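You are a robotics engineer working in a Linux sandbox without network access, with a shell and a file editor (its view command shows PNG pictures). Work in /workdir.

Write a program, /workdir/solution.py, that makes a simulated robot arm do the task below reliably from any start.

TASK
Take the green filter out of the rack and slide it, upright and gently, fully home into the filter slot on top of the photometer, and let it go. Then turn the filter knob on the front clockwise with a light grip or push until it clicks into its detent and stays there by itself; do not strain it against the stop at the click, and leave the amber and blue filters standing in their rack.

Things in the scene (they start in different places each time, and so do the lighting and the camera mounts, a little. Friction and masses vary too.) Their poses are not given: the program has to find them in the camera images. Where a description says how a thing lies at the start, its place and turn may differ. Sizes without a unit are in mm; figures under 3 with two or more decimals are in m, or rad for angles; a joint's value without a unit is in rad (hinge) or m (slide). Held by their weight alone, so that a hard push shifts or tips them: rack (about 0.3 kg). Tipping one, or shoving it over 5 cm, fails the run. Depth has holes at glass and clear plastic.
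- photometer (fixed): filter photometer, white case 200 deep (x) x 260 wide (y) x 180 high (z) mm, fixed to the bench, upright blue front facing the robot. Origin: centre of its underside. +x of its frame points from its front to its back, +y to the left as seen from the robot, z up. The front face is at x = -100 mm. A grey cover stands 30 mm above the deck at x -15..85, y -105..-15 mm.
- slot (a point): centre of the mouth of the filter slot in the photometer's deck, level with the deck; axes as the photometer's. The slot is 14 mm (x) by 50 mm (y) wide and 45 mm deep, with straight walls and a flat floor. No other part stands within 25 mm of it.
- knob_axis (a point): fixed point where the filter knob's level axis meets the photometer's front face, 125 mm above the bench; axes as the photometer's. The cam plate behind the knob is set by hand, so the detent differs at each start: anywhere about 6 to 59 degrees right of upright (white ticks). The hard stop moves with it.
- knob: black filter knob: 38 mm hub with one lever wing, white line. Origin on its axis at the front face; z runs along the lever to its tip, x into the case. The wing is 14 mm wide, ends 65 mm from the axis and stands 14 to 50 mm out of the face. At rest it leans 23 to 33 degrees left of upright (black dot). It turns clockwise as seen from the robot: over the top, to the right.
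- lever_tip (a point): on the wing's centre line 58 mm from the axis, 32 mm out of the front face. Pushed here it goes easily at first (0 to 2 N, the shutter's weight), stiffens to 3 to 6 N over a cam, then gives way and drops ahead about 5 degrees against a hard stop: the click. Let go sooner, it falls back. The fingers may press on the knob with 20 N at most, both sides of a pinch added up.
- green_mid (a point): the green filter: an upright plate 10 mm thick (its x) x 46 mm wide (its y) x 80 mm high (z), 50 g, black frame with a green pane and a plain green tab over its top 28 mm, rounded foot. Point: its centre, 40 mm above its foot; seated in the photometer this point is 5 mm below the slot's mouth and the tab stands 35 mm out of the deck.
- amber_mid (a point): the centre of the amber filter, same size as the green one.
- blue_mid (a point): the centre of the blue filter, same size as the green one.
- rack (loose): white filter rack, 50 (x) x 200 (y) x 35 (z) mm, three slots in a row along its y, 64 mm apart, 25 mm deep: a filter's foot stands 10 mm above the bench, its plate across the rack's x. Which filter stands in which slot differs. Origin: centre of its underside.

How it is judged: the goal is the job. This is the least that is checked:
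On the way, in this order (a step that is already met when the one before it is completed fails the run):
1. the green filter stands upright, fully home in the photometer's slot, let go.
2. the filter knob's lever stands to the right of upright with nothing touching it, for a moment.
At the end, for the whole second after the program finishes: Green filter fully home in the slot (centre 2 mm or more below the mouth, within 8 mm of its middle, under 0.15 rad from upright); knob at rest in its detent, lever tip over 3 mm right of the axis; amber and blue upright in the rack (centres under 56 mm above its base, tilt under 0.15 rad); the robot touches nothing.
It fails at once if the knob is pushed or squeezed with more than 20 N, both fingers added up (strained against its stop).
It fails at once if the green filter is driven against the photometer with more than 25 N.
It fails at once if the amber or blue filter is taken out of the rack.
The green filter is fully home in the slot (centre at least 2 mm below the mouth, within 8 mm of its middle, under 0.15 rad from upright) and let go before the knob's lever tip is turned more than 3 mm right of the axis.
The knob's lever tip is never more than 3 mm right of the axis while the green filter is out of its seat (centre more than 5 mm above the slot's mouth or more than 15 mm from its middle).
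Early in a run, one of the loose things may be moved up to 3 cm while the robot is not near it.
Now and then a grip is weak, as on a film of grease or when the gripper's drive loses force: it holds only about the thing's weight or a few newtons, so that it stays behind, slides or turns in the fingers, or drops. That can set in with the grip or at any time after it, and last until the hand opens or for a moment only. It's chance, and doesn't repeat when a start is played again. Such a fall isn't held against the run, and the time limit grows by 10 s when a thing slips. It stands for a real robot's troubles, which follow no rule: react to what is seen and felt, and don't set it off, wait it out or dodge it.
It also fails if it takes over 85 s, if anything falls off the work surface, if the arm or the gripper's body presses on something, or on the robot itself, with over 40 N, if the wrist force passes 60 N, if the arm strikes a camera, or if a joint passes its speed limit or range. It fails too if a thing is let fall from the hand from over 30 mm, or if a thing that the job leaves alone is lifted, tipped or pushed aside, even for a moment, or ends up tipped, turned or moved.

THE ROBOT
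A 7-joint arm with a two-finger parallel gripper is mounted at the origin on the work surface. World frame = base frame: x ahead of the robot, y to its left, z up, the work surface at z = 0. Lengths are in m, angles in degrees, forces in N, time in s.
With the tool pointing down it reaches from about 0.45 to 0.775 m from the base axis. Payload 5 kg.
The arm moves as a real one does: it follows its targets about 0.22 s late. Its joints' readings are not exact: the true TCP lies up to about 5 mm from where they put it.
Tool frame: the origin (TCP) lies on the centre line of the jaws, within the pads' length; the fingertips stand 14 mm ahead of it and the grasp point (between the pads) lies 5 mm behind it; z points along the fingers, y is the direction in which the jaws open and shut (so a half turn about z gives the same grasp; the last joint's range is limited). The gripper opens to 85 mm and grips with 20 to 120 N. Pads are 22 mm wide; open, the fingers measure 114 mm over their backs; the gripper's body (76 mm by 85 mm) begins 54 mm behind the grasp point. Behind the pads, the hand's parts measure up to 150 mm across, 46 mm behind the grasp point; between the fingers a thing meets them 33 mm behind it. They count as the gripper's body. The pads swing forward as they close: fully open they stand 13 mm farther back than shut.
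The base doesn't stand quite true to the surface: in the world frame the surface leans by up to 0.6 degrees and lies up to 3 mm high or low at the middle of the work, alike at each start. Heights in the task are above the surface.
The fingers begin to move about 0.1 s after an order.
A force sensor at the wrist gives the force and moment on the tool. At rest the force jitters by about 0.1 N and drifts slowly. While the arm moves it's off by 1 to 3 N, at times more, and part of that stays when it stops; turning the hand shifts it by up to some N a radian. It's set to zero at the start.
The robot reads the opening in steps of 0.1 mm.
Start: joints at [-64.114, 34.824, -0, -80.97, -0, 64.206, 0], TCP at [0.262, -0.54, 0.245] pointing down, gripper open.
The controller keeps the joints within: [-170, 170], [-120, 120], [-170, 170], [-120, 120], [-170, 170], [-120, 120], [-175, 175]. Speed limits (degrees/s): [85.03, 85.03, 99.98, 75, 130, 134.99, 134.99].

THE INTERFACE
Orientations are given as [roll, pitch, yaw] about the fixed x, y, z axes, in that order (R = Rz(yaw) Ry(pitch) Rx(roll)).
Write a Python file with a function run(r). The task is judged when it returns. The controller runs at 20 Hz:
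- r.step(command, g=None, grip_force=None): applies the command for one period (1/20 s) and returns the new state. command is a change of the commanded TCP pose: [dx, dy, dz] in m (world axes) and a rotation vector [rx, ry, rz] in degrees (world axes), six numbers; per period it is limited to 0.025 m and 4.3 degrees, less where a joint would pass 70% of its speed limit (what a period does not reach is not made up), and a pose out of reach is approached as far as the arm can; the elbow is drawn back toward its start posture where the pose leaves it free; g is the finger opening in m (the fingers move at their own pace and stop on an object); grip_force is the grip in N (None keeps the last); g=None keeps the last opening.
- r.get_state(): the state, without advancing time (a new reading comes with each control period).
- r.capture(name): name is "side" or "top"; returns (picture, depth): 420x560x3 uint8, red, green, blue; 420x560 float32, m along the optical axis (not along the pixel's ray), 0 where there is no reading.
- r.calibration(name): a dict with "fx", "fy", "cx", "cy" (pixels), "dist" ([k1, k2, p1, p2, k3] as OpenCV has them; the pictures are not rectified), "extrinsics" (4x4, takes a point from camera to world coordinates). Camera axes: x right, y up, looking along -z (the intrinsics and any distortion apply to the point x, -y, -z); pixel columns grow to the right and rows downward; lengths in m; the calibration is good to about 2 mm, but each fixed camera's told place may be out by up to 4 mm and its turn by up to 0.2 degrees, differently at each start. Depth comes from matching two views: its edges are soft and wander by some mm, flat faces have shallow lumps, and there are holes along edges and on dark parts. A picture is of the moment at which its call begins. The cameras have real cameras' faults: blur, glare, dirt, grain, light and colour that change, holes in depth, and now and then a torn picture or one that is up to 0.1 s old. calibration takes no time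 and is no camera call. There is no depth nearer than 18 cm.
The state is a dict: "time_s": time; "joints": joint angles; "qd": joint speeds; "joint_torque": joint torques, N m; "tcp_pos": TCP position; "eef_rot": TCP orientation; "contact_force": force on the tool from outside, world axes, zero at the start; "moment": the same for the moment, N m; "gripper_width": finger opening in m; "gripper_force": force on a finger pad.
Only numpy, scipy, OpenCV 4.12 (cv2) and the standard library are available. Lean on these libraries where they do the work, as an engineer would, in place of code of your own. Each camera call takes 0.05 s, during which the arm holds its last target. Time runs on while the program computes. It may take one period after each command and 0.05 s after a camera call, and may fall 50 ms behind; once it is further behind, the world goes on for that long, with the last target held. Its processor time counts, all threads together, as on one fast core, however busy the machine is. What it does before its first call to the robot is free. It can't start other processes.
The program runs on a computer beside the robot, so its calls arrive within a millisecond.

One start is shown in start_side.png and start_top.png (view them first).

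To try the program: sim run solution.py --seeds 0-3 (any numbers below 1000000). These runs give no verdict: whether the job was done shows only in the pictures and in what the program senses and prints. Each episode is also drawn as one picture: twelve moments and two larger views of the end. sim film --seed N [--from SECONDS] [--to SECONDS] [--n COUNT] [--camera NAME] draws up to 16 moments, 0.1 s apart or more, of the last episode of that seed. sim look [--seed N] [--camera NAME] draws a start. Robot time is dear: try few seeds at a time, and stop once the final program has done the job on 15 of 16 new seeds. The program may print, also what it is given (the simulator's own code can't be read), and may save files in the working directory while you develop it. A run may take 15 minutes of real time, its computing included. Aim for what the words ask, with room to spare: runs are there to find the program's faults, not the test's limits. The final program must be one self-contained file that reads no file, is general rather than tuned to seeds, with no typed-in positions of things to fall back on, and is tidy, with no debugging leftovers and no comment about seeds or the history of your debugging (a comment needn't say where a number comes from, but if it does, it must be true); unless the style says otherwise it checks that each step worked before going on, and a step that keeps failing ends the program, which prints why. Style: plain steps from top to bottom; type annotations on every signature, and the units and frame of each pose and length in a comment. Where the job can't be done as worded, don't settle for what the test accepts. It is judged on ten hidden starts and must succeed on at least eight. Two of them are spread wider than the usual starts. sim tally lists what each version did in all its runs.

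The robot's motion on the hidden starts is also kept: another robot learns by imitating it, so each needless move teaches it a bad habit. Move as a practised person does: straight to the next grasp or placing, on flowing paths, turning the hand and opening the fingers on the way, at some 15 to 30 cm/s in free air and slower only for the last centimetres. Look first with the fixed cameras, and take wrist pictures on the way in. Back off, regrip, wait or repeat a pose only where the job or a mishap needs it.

View /workdir/start_side.png

View /workdir/start_top.png

```bash
cd /workdir; ls -la; sim --help; sim run --help; sim look --help; sim film --help; nproc; python3 -c "import numpy, scipy, cv2; print(numpy.__version__, scipy.__version__, cv2.__version__)"; python3 -c "import matplotlib"
```

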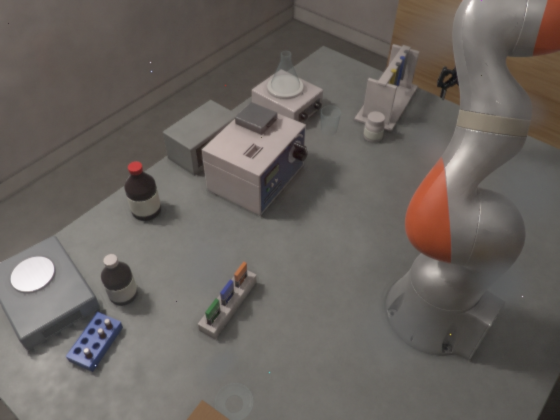

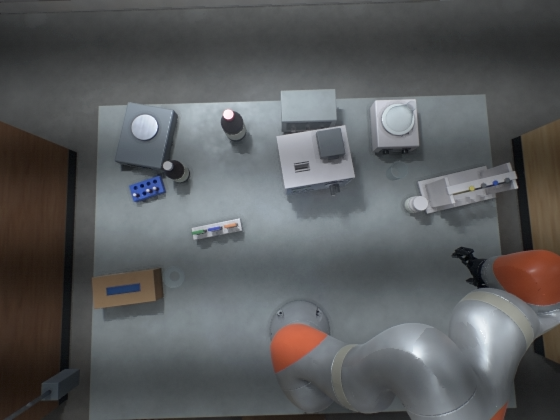

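```text
total 476
drwxr-xr-x  3 agent agent   4096 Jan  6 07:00 .
drwxr-xr-x 23 root  root    4096 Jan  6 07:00 ..
drwxr-xr-x  2 agent agent   4096 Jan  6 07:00 pics
-rw-r--r--  1 agent agent 233425 Jan  1  1970 start_side.png
-rw-r--r--  1 agent agent 240386 Jan  1  1970 start_top.png
usage: sim [-h] {run,look,film,tally} ...

positional arguments:
  {run,look,film,tally}

options:
  -h, --help            show this help message and exit
usage: sim run [-h] [--seeds SEEDS] [--film] program

positional arguments:
  program

options:
  -h, --help     show this help message and exit
  --seeds SEEDS
  --film
usage: sim look [-h] [--seed SEED] [--camera CAMERA]

options:
  -h, --help       show this help message and exit
  --seed SEED
  --camera CAMERA
usage: sim film [-h] [--seed SEED] [--from START] [--to STOP] [--n N]
                [--camera CAMERA]

options:
  -h, --help       show this help message and exit
  --seed SEED
  --from START
  --to STOP
  --n N
  --camera CAMERA
4
2.3.5 1.16.1 4.12.0
Traceback (most recent call last):
  File "<string>", line 1, in <module>
    import matplotlib
ModuleNotFoundError: No module named 'matplotlib'
```

```bash
cd /workdir; mkdir -p data; cat > probe.py <<'E'
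import numpy as np, pickle, time, os
def run(r):
    d={'state':r.get_state(),'cal':{n:r.calibration(n) for n in('side','top')},'side':[],'top':[]}
    for i in range(6):
        for n in('side','top'):
            d[n].append(r.capture(n))
    k=len([f for f in os.listdir('data') if f.startswith('s_')])
    pickle.dump(d,open('data/s_%d.pkl'%time.time_ns(),'wb'))
    print(d['state']); print(d['cal']); print(r.get_state()['time_s'])
E
sim run probe.py --seeds 0-0; ls data pics
```

```text
seed 0: ran (1.9 s)
  peaks (forces smoothed over 0.04 s; joint_speed as a share of its limit): {'wrist_N': 0.03, 'joint_speed': 0.0}
  printed:
    {'time_s': 0.0, 'joints': array([-6.41140699e+01,  3.48243278e+01,  1.79096686e-04, -8.09703374e+01,
           -2.70128602e-07,  6.42054518e+01,  1.81735382e-04]), 'qd': array([-0.08756805, -0.02417705, -0.07738993,  0.00816411,  0.04829847,
            0.15219077,  0.01333853]), 'joint_torque': array([-3.63772118e-01, -5.80244427e+01, -6.92274028e-01,  2.39121441e+01,
           -6.59823748e-01,  3.70979480e-03,  1.31353326e-02]), 'tcp_pos': array([ 0.2619454 , -0.53978857,  0.24532195]), 'eef_rot': array([-1.79999898e+02,  1.17029190e-04, -6.41141045e+01]), 'contact_force': array([0., 0., 0.]), 'moment': array([-0.00142449, -0.00092141, -0.00214265]), 'gripper_force': 0.0, 'gripper_width': 0.085426}
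    {'side': {'fx': 530.705, 'fy': 530.0866666666667, 'cx': 275.78999999999996, 'cy': 196.6783333333333, 'dist': array([0., 0., 0., 0., 0.]), 'extrinsics': array([[-0.76109722,  0.48625407, -0.42928778, -0.12212861],
           [-0.64862179, -0.56589246,  0.50897494,  0.78401433],
           [ 0.00456042,  0.66582482,  0.74609417,  1.20475681],
           [ 0.        ,  0.        ,  0.        ,  1.        ]])}, 'top': {'fx': 303.6075, 'fy': 303.6075, 'cx': 281.7341666666667, 'cy': 205.93, 'dist': array([0., 0., 0., 0., 0.]), 'extrinsics': array([[-0.00592223,  0.99549123, -0.0946686 ,  0.38894344],
           [-0.99997321, -0.00630277, -0.00372115,  0.04396103],
           [-0.00430104,  0.09464403,  0.99550189,  1.26508911],
           [ 0.        ,  0.        ,  0.        ,  1.        ]])}}
    0.6
1 run
data:
s_1799218911087249750.pkl

pics:
```

```bash
cd /workdir; sim run probe.py --seeds 1-7 | grep -v "^ *\[" | cut -c1-260 | grep seed; ls data pics; cat > v.py <<'E'
import pickle,glob,cv2,numpy as np
fs=sorted(glob.glob('data/s_*'))
for n in('side','top'):
    ims=[pickle.load(open(f,'rb'))[n][0][0][...,::-1] for f in fs]
    cv2.imwrite(f'data/all_{n}.png',np.vstack([np.hstack(ims[i:i+3]) for i in (0,3)]+[np.hstack(ims[6:8]+[ims[0]*0])]))
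for f in fs:
    d=pickle.load(open(f,'rb')); print([ (np.round(c['extrinsics'][:3,3],3),round(c['fx']),c['dist']) for c in d['cal'].values()])
E
python3 v.py
```

View /workdir/data/all_side.png

View /workdir/data/all_top.png

```text
seed 1: ran (1.9 s)
seed 2: ran (1.9 s)
seed 3: ran (1.9 s)
seed 4: ran (1.9 s)
seed 5: ran (1.9 s)
seed 6: ran (1.9 s)
seed 7: ran (1.9 s)
data:
s_1799218911087249750.pkl
s_1799218953666128931.pkl
s_1799218954803685586.pkl
s_1799218955763038485.pkl
s_1799218956180371868.pkl
s_1799218980061812005.pkl
s_1799218980689956019.pkl
s_1799218981800960610.pkl

pics:
[(array([-0.122,  0.784,  1.205]), 531, array([0., 0., 0., 0., 0.])), (array([0.389, 0.044, 1.265]), 304, array([0., 0., 0., 0., 0.]))]
[(array([-0.143,  0.806,  1.205]), 531, array([0., 0., 0., 0., 0.])), (array([0.397, 0.055, 1.292]), 304, array([0., 0., 0., 0., 0.]))]
[(array([-0.127,  0.801,  1.24 ]), 531, array([0., 0., 0., 0., 0.])), (array([0.383, 0.072, 1.291]), 304, array([0., 0., 0., 0., 0.]))]
[(array([-0.107,  0.772,  1.233]), 531, array([0., 0., 0., 0., 0.])), (array([0.374, 0.041, 1.292]), 304, array([0., 0., 0., 0., 0.]))]
[(array([-0.123,  0.798,  1.219]), 531, array([0., 0., 0., 0., 0.])), (array([0.374, 0.054, 1.288]), 304, array([0., 0., 0., 0., 0.]))]
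[(array([-0.121,  0.783,  1.216]), 531, array([0., 0., 0., 0., 0.])), (array([0.411, 0.04 , 1.28 ]), 304, array([0., 0., 0., 0., 0.]))]
[(array([-0.139,  0.795,  1.223]), 531, array([0., 0., 0., 0., 0.])), (array([0.383, 0.066, 1.279]), 304, array([0., 0., 0., 0., 0.]))]
[(array([-0.14 ,  0.779,  1.224]), 531, array([0., 0., 0., 0., 0.])), (array([0.371, 0.045, 1.271]), 304, array([0., 0., 0., 0., 0.]))]
```

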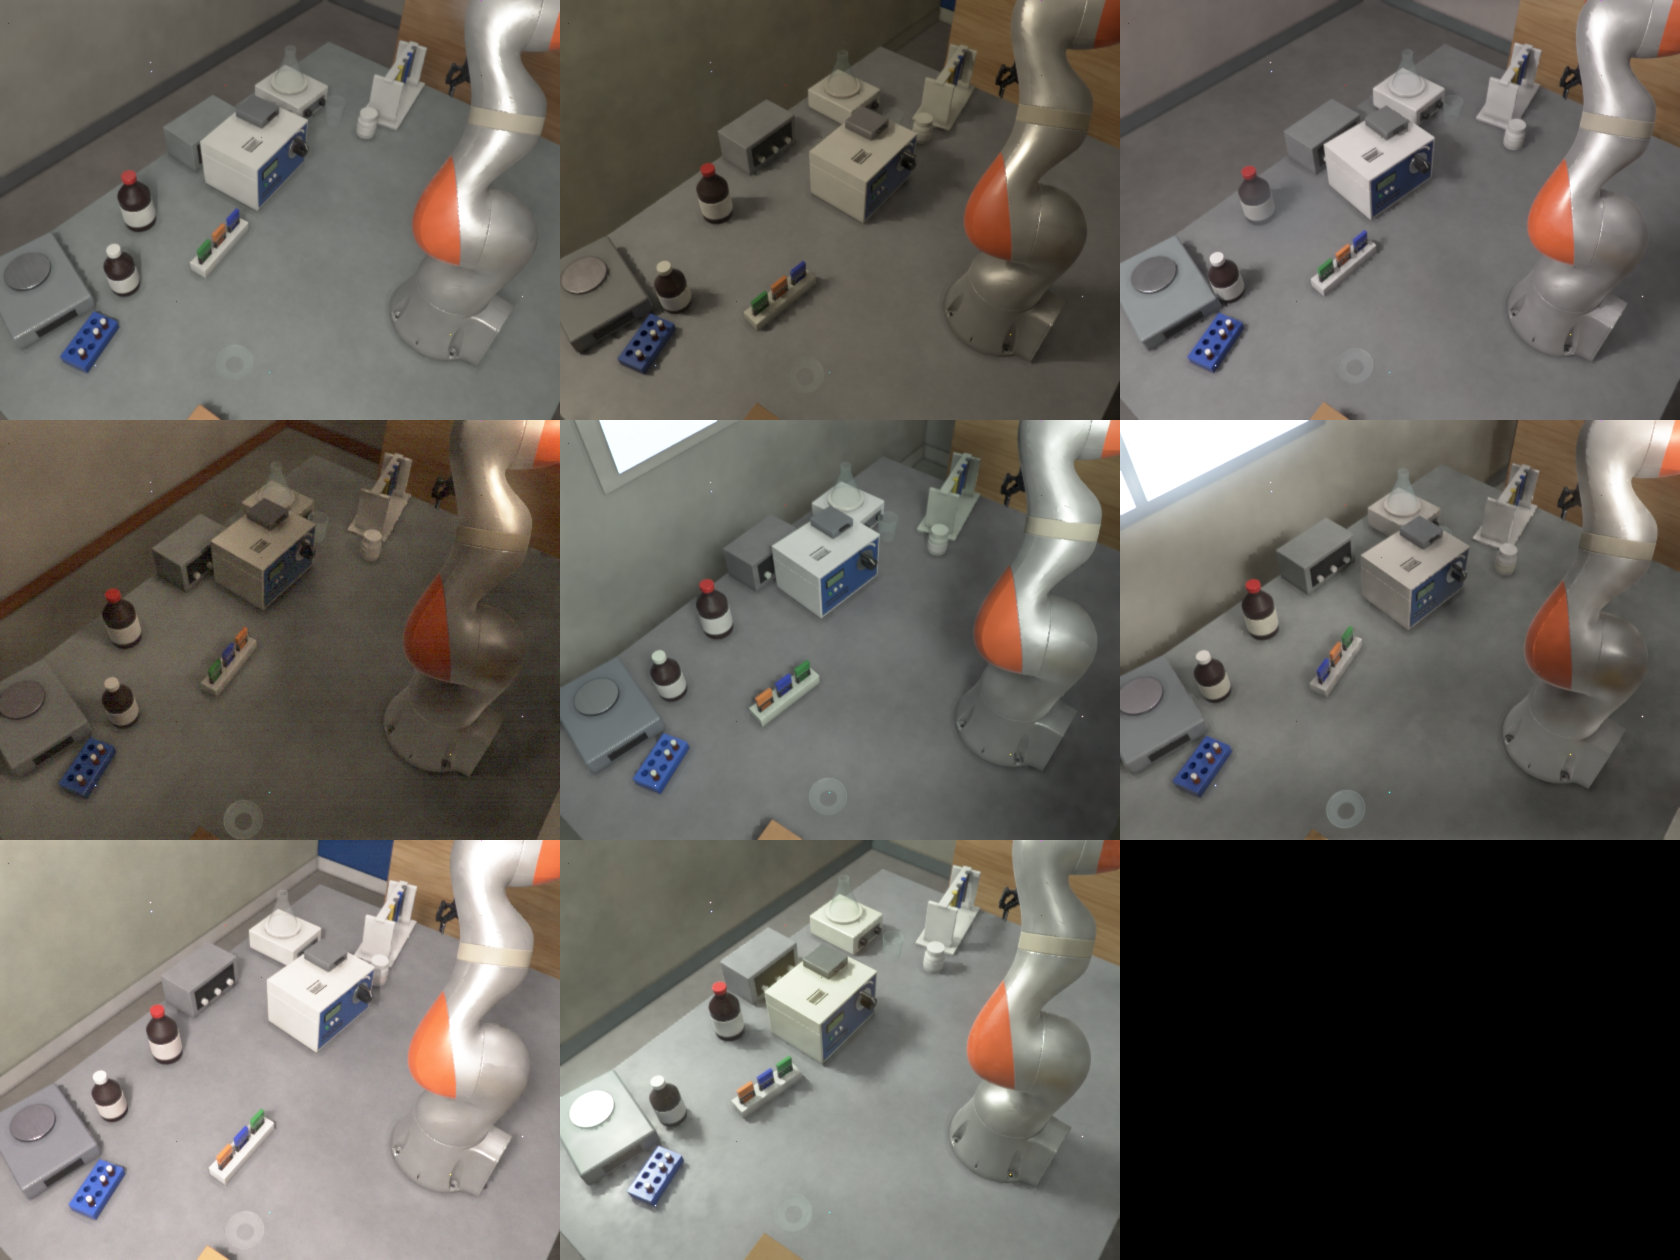

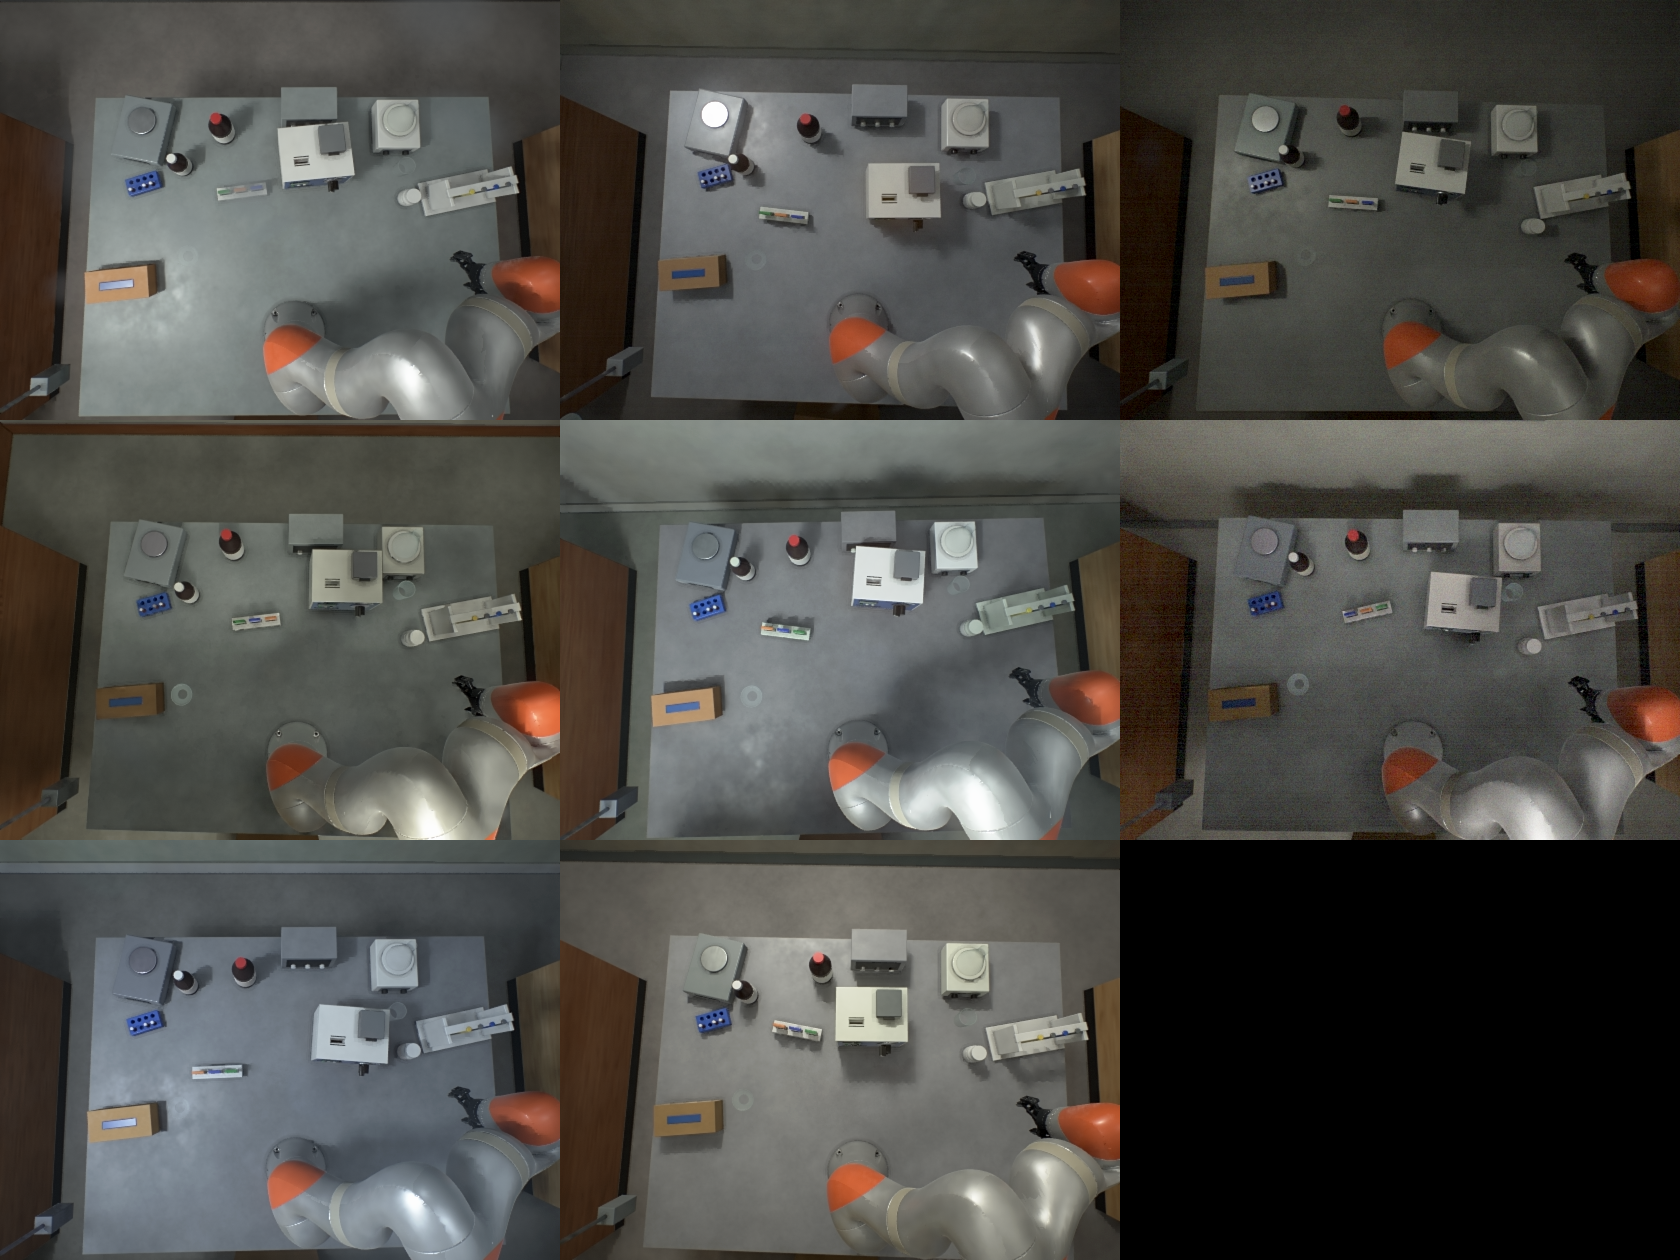

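```bash
cd /workdir; cat > u.py <<'E'
import pickle,glob,cv2,numpy as np
fs=sorted(glob.glob('data/s_*'))
def load(i): return pickle.load(open(sorted(glob.glob('data/s_*'))[i],'rb'))
def cloud(dep,c):
    v,u=np.mgrid[:420,:560]
    p=np.stack([(u-c['cx'])/c['fx']*dep,-(v-c['cy'])/c['fy']*dep,-dep],-1)
    E=c['extrinsics'];return p@E[:3,:3].T+E[:3,3]
def proj(P,c):
    E=c['extrinsics'];p=(np.asarray(P)-E[:3,3])@E[:3,:3]
    return np.stack([c['cx']+c['fx']*p[...,0]/-p[...,2],c['cy']-c['fy']*p[...,1]/-p[...,2]],-1)
E
cat > v.py <<'E'
from u import *
rows=[]
for i in (0,1):
  d=load(i)
  for n,(x,y,w,h) in (('side',(170,80,200,260)),('top',(180,95,220,160))):
    im=np.median([a[0] for a in d[n]],0).astype(np.uint8)[...,::-1]
    P=cloud(d[n][0][1],d['cal'][n]); z=P[...,2]
    col=cv2.applyColorMap(np.clip((z+.01)/.23*255,0,255).astype(np.uint8),cv2.COLORMAP_TURBO);col[d[n][0][1]==0]=0
    o=np.hstack([cv2.resize(a[y:y+h,x:x+w],None,fx=4,fy=4,interpolation=cv2.INTER_CUBIC if a is im else 0) for a in(im,col)])
    cv2.imwrite(f'data/z{i}{n}.png',o)
    D=np.array([a[1] for a in d[n]]);print(n,np.median(D.std(0)[(D>0).all(0)]))
E
python3 v.py
```

View /workdir/data/z0side.png

View /workdir/data/z1top.png

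```text
side 0.0035656367
top 0.0030537162
side 0.0036050247
top 0.0031545688
```

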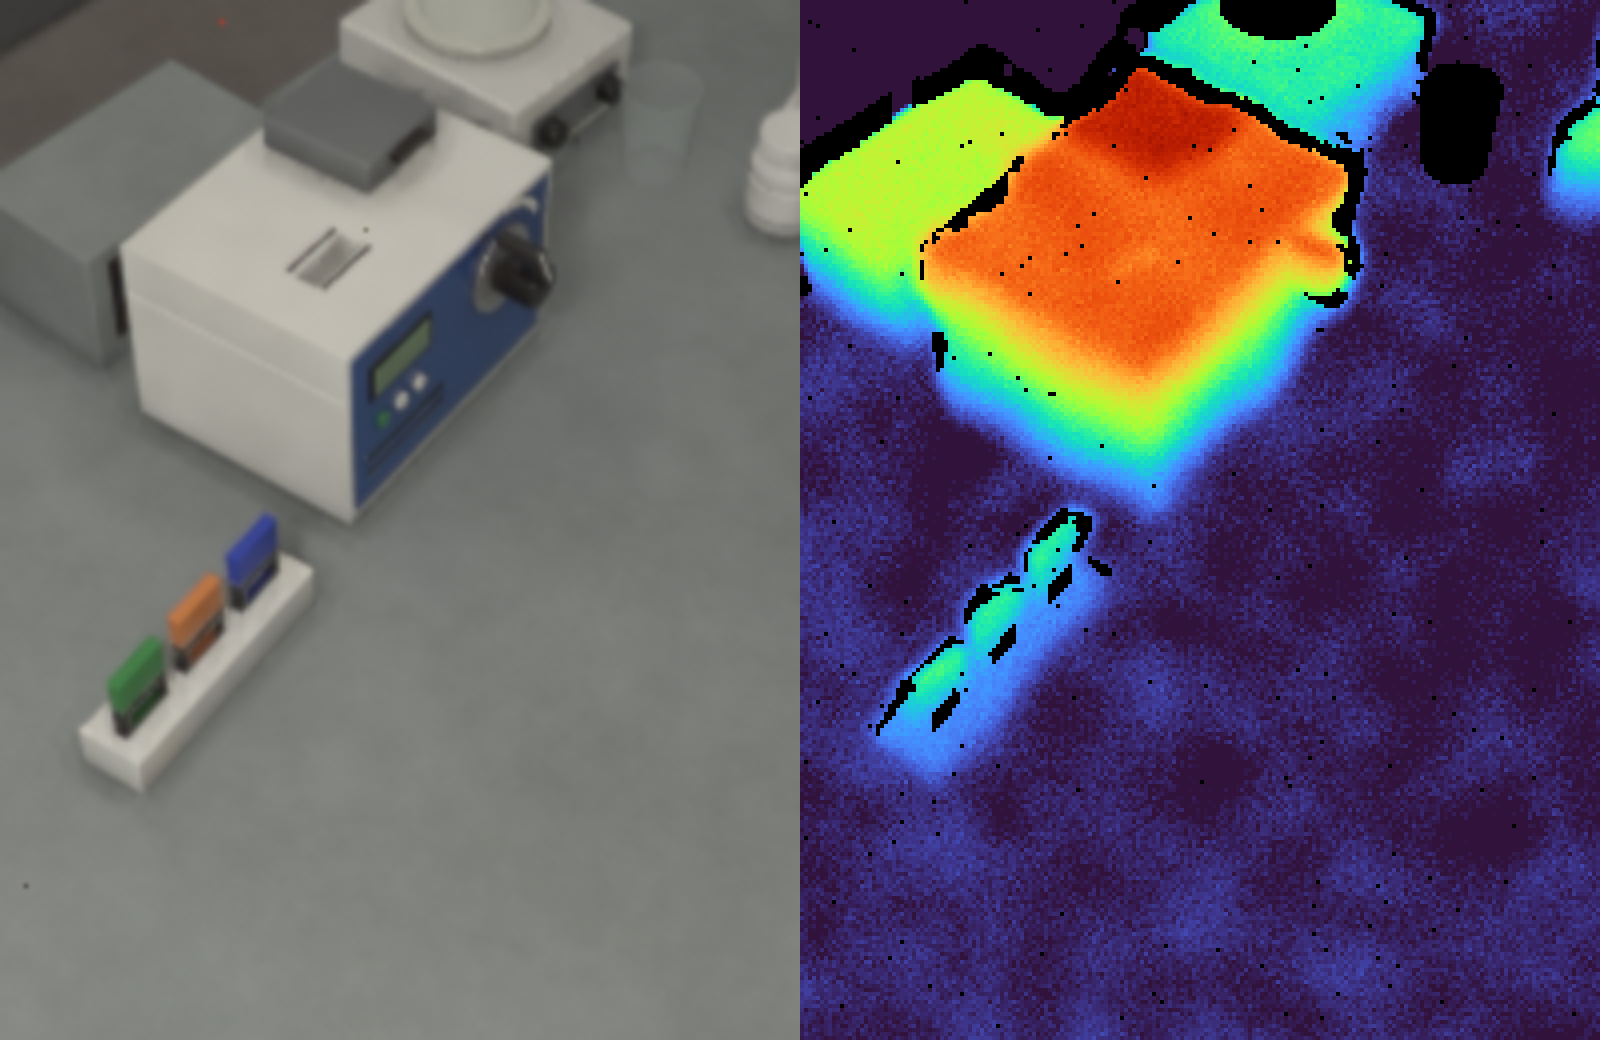

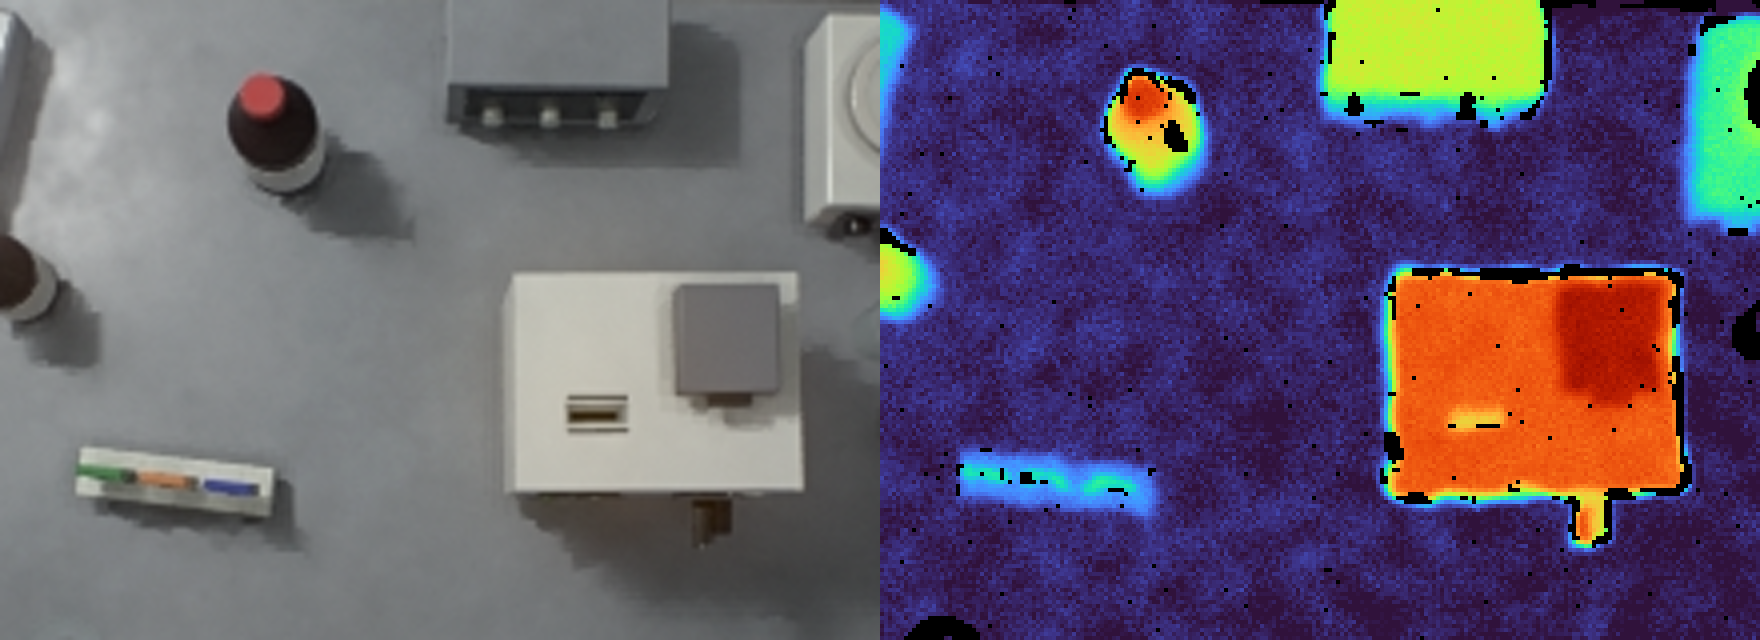

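```bash
cd /workdir; cat > v.py <<'E'
from u import *
from scipy.optimize import least_squares
from scipy import ndimage as ni
out=[];out2=[]
for i in range(8):
  d=load(i);pl={}
  for n in('top','side'):
    D=np.array([a[1] for a in d[n]]);dep=np.median(D,0)
    P=cloud(dep,d['cal'][n]);m=(dep>0)&(abs(P[...,2])<.02)&(P[...,0]>.15)&(P[...,0]<.85)&(abs(P[...,1])<.6)
    m=ni.binary_erosion(m,iterations=3);Q=P[m][::5]
    A=np.c_[Q[:,0]-.55,Q[:,1],np.ones(len(Q))]
    s=least_squares(lambda p:A@p-Q[:,2],np.zeros(3),loss='soft_l1',f_scale=.003).x
    pl[n]=s
    m=(dep>0)&(abs(P[...,2]-.18)<.014)&(P[...,0]>.35)&(abs(P[...,1])<.4)
    m=ni.binary_opening(m,iterations=2);l,k=ni.label(m);m=l==1+np.argmax(np.bincount(l.ravel())[1:])
    zz=np.median(P[ni.binary_erosion(m,iterations=3)][:,2])
    if n=='top':
        rect=cv2.minAreaRect((P[m][:,:2]*1000).astype(np.float32));c=np.array(rect[0])/1000;yaw=np.radians((rect[2]+45)%90-45)
    print(i,n,np.round(np.degrees(s[:2]),2),round(s[2]*1000,1),'deck',round((zz-s@[c[0]-.55,c[1],1])*1000,1),np.round(rect[0]),np.round(rect[1]),round(np.degrees(yaw),1))
  row=[]
  R=np.array([[np.cos(yaw),-np.sin(yaw),0],[np.sin(yaw),np.cos(yaw),0],[0,0,1]])
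  for n in('top','side'):
    im=np.median([a[0] for a in d[n]],0).astype(np.uint8)[...,::-1];z0=pl[n]@[c[0]-.55,c[1],1]
    x,y=np.mgrid[.12:-.16:-.001,.15:-.15:-.001]
    uv=proj(np.stack([x,y,x*0+.18],-1)@R.T+[*c,z0],d['cal'][n]).astype(np.float32)
    row.append(cv2.remap(im,uv,None,cv2.INTER_CUBIC))
  z,y=np.mgrid[.24:-.04:-.001,.15:-.15:-.001]
  uv=proj(np.stack([x*0-.1,y,z],-1)@R.T+[*c,z0],d['cal'][n]).astype(np.float32)
  row.append(cv2.remap(im,uv,None,cv2.INTER_CUBIC))
  out.append(np.hstack(row))
cv2.imwrite('data/o.png',np.hstack([np.vstack(out[:4]),np.vstack(out[4:])]))
E
python3 v.py
```

View /workdir/data/o.png

```text
0 top [0.25 0.45] -1.3 deck 180.4 [693. -77.] [206. 255.] 5.4
0 side [0.02 0.45] -6.5 deck 180.7 [693. -77.] [206. 255.] 5.4
1 top [0.27 0.22] -4.9 deck 180.8 [ 540. -151.] [201. 258.] 3.5
1 side [0.32 0.18] 3.3 deck 179.2 [ 540. -151.] [201. 258.] 3.5
2 top [0.36 0.35] 5.5 deck 180.2 [659. -61.] [261. 206.] -6.0
2 side [0.33 0.4 ] 3.3 deck 179.0 [659. -61.] [261. 206.] -6.0
3 top [0.15 0.33] 1.1 deck 179.7 [ 687. -173.] [257. 203.] -1.0
3 side [0.17 0.45] -1.2 deck 178.7 [ 687. -173.] [257. 203.] -1.0
4 top [0.13 0.61] 1.3 deck 180.7 [ 683. -119.] [258. 206.] -5.3
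4 side [0.   0.45] 1.8 deck 180.2 [ 683. -119.] [258. 206.] -5.3
5 top [0.24 0.16] -1.2 deck 181.2 [ 587. -182.] [262. 206.] -3.9
5 side [0.39 0.35] 1.8 deck 179.2 [ 587. -182.] [262. 206.] -3.9
6 top [0.23 0.38] 2.6 deck 179.5 [ 523. -208.] [262. 202.] -6.0
6 side [0.36 0.44] 5.6 deck 179.0 [ 523. -208.] [262. 202.] -6.0
7 top [0.34 0.32] 4.7 deck 180.2 [606. -33.] [202. 257.] 1.1
7 side [0.09 0.39] 0.1 deck 180.0 [606. -33.] [202. 257.] 1.1
```

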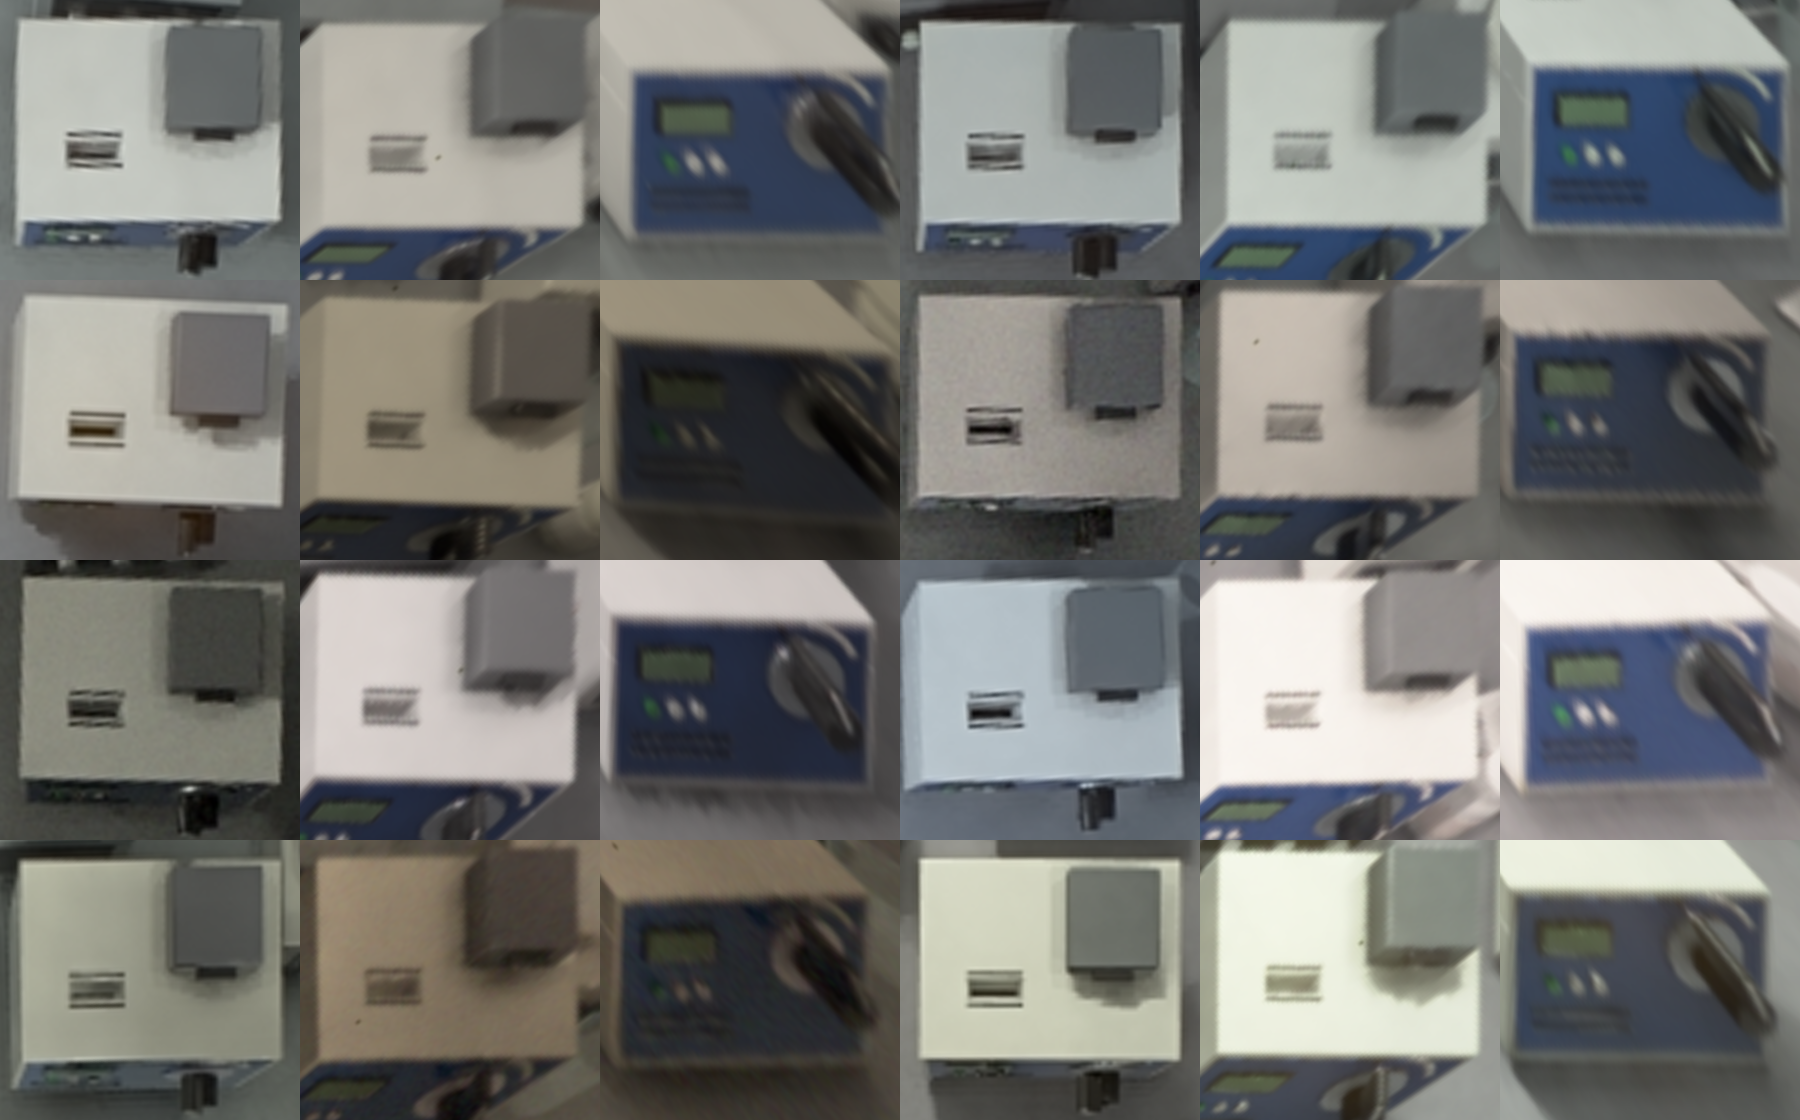

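```bash
cd /workdir; cat > v.py <<'E'
from u import *
from scipy.optimize import least_squares
from scipy import ndimage as ni
def Rz(yaw): return np.array([[np.cos(yaw),-np.sin(yaw),0],[np.sin(yaw),np.cos(yaw),0],[0,0,1]])
def samp(im,P,c):
    uv=proj(P,c);return ni.map_coordinates(im,[uv[...,1],uv[...,0]],order=3)
acc={'top':[],'side':[],'f':[],'k':[]}
for i in range(8):
  d=load(i);pl={}
  for n in('top','side'):
    D=np.array([a[1] for a in d[n]]);dep=np.median(D,0);cal=d['cal'][n]
    P=cloud(dep,cal);m=(dep>0)&(abs(P[...,2])<.02)&(P[...,0]>.15)&(P[...,0]<.85)&(abs(P[...,1])<.6)
    m=ni.binary_erosion(m,iterations=3);Q=P[m][::5]
    A=np.c_[Q[:,0]-.55,Q[:,1],np.ones(len(Q))]
    s=least_squares(lambda p:A@p-Q[:,2],np.zeros(3),loss='soft_l1',f_scale=.003).x
    if n=='top':
        m=(dep>0)&(abs(P[...,2]-.18)<.014)&(P[...,0]>.35)&(abs(P[...,1])<.4)
        m=ni.binary_opening(m,iterations=2);l,k=ni.label(m);m=l==1+np.argmax(np.bincount(l.ravel())[1:])
        rect=cv2.minAreaRect((P[m][:,:2]*1000).astype(np.float32));c=np.array(rect[0])/1000;yaw=np.radians((rect[2]+45)%90-45)
    rgb=np.mean([a[0] for a in d[n]],0);g=rgb.mean(2)
    def W(L):
        Q=L@Rz(yaw).T+[*c,0];Q[...,2]+=s[0]*(Q[...,0]-.55)+s[1]*Q[...,1]+s[2];return Q
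    for rng in(.016,.006,.005):
        rows=[];t=np.arange(-rng,rng+1e-6,.0005)
        for nx,ny,h,w in((1,0,.1,.13),(-1,0,.1,.13),(0,1,.13,.1),(0,-1,.13,.1)):
            for a in np.arange(-w+.02,w-.019,.02):
                N=np.array([nx,ny,0]);T=np.array([-ny,nx,0]);p=N*h+T*a+[0,0,.18]
                if n=='side' and p[0]>0.0 and p[1]<0.01: continue
                L=p+t[:,None,None]*N+np.linspace(-.01,.01,9)[None,:,None]*T
                pr=-np.gradient(samp(g,W(L),cal).mean(1));k=pr.argmax()
                rows.append([nx,ny,-p[1]*nx+p[0]*ny,abs(nx),abs(ny),t[k]])
        rows=np.array(rows);nn=3 if rng>.0055 else 5
        f=least_squares(lambda p:rows[:,:nn]@p-rows[:,5],np.zeros(nn),loss='cauchy',f_scale=.001)
        c=c+Rz(yaw)[:2,:2]@f.x[:2];yaw+=f.x[2]
    print(i,n,np.round(c*1000,1),round(np.degrees(yaw),2),np.round(f.x[3:]*1000,1),np.round(np.std(f.fun)*1000,2))
    x,y=np.mgrid[.01:-.07:-.0002,.11:0:-.0002]
    a=samp(g,W(np.stack([x,y,x*0+.18],-1)),cal);acc[n].append(a/np.median(a))
    if n=='side':
        z,y=np.mgrid[.21:.05:-.0004,.05:-.17:-.0004];a=samp(g,W(np.stack([x*0-.1,y,z],-1)),cal);acc['f'].append(a/np.percentile(a,95))
    else:
        x,y=np.mgrid[-.09:-.17:-.0002,.005:-.105:-.0002];a=samp(g,W(np.stack([x,y,x*0+.15],-1)),cal);acc['k'].append(a/np.percentile(a,99))
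o=[np.mean(acc[k],0)*220 for k in acc]
o=np.vstack([np.hstack(o[:2]),np.hstack(o[2:])])
r=np.vstack([np.hstack([a[::2,::2][:,:275] for a in acc[n][j:j+4]]) for n in('top','side') for j in(0,4)])*220
cv2.imwrite('data/o.png',np.hstack([o[:800,:1100],r[:800]]).clip(0,255))
for n in('top','side'):
    a=np.mean(acc[n],0);print(n,np.round(a[::5,200:350].mean(1),2));print(np.round(a[[125,275]].mean(0)[::5],2))
E
python3 v.py
```

View /workdir/data/o.png

```text
0 top [692.5 -75. ] 5.41 [1.  2.2] 0.49
0 side [687.  -80.1] 5.62 [2.3 0.8] 0.61
1 top [ 539.5 -153.9] 1.41 [1.5 1.1] 0.64
1 side [ 537.9 -152.4] 1.53 [0.5 0.7] 0.25
2 top [659.  -62.8] -7.06 [0.3 0.4] 0.23
2 side [661.3 -57.8] -6.88 [1.2 0.4] 0.24
3 top [ 686.8 -173.7] -0.49 [0.2 0.2] 0.75
3 side [ 689.7 -170.4] 0.05 [0.4 0.6] 0.66
4 top [ 680.5 -118.7] -5.5 [0.7 0.7] 0.51
4 side [ 678.4 -125.6] -5.43 [2.5 0.5] 0.7
5 top [ 590.1 -181.3] -4.28 [0.3 0.9] 0.46
5 side [ 592.5 -180.9] -3.73 [2.1 0.8] 0.62
6 top [ 523.9 -208. ] -4.95 [-0.1  0.1] 0.51
6 side [ 523.1 -204.4] -4.48 [1.5 0. ] 0.48
7 top [607.6 -32.8] 1.11 [0.  0.1] 0.52
7 side [613.1 -31.2] 0.94 [1.3 1.3] 0.24
Traceback (most recent call last):
  File "/workdir/v.py", line 43, in <module>
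    o=np.vstack([np.hstack(o[:2]),np.hstack(o[2:])])
                                  ~~~~~~~~~^^^^^^^
ValueError: all the input array dimensions except for the concatenation axis must match exactly, but along dimension 0, the array at index 0 has size 400 and the array at index 1 has size 401
```

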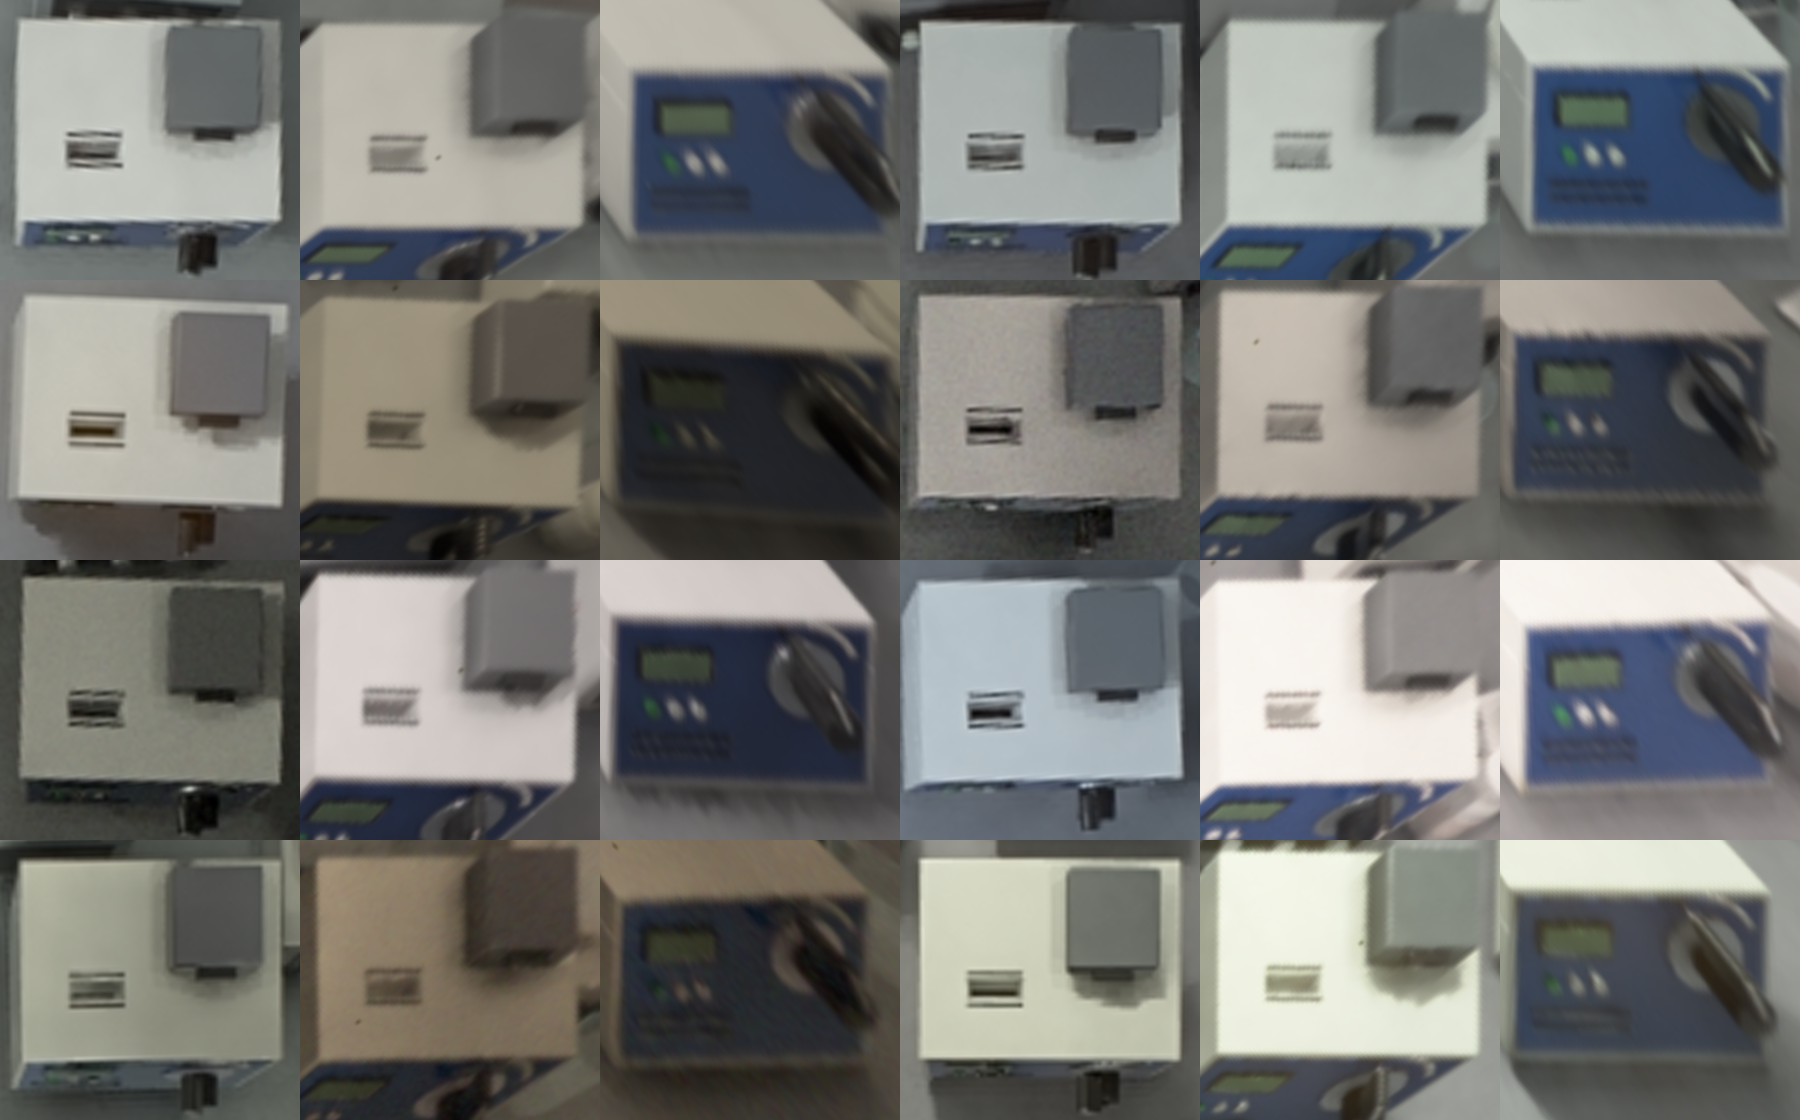

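```bash
cd /workdir; sed -i 's/o=\[np.mean(acc\[k\],0)\*220 for/o=[np.mean(acc[k],0)[:400,:550]*220 for/' v.py; python3 v.py | tail -22
```

View /workdir/data/o.png

```text
[1.03 1.03 1.03 1.03 1.03 1.03 1.03 1.03 1.03 1.03 1.03 1.03 1.03 1.03
 1.03 1.03 1.03 1.03 1.03 1.03 1.03 1.03 1.03 1.03 1.02 0.99 0.93 0.85
 0.75 0.66 0.59 0.56 0.55 0.55 0.56 0.56 0.56 0.56 0.56 0.57 0.58 0.58
 0.59 0.6  0.6  0.6  0.6  0.6  0.6  0.6  0.6  0.59 0.58 0.58 0.57 0.57
 0.57 0.56 0.57 0.57 0.57 0.57 0.57 0.56 0.56 0.56 0.56 0.56 0.56 0.57
 0.57 0.57 0.56 0.56 0.56 0.56 0.56 0.55 0.54 0.54 0.56 0.61 0.68 0.77
 0.86 0.94 0.98 1.   1.   1.   0.99 0.99 0.99 0.99 0.99 0.99 0.99 0.99
 0.99 0.99 0.99 0.98 0.98 0.98 0.98 0.98 0.98 0.98 0.98 0.98]
side [1.03 1.03 1.03 1.03 1.03 1.03 1.03 1.03 1.03 1.03 1.03 1.03 1.02 1.02
 1.01 1.01 1.   0.98 0.95 0.91 0.86 0.8  0.75 0.73 0.74 0.77 0.82 0.86
 0.87 0.87 0.85 0.81 0.77 0.74 0.71 0.68 0.66 0.65 0.64 0.64 0.64 0.63
 0.64 0.64 0.64 0.64 0.65 0.67 0.69 0.71 0.72 0.72 0.7  0.68 0.69 0.72
 0.77 0.84 0.9  0.95 0.98 1.   1.01 1.01 1.01 1.01 1.01 1.01 1.01 1.01
 1.01 1.01 1.01 1.01 1.01 1.01 1.01 1.01 1.01 1.01]
[1.04 1.04 1.04 1.04 1.04 1.04 1.04 1.04 1.04 1.03 1.03 1.03 1.03 1.03
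 1.03 1.03 1.03 1.03 1.03 1.03 1.03 1.02 1.02 1.01 0.99 0.96 0.91 0.87
 0.82 0.79 0.77 0.76 0.75 0.75 0.75 0.75 0.75 0.75 0.75 0.76 0.76 0.76
 0.76 0.75 0.75 0.74 0.74 0.75 0.75 0.75 0.75 0.74 0.74 0.74 0.75 0.74
 0.74 0.74 0.74 0.75 0.75 0.75 0.75 0.74 0.74 0.74 0.74 0.74 0.74 0.73
 0.73 0.73 0.72 0.72 0.72 0.72 0.73 0.73 0.74 0.75 0.77 0.8  0.84 0.89
 0.93 0.96 0.98 0.99 1.   1.   1.   1.   1.   1.   1.   1.   1.   0.99
 0.99 0.99 0.99 0.99 0.99 0.99 0.98 0.98 0.98 0.98 0.97 0.97]
[ WARN:0@46.273] global loadsave.cpp:1063 imwrite_ Unsupported depth image for selected encoder is fallbacked to CV_8U.
```

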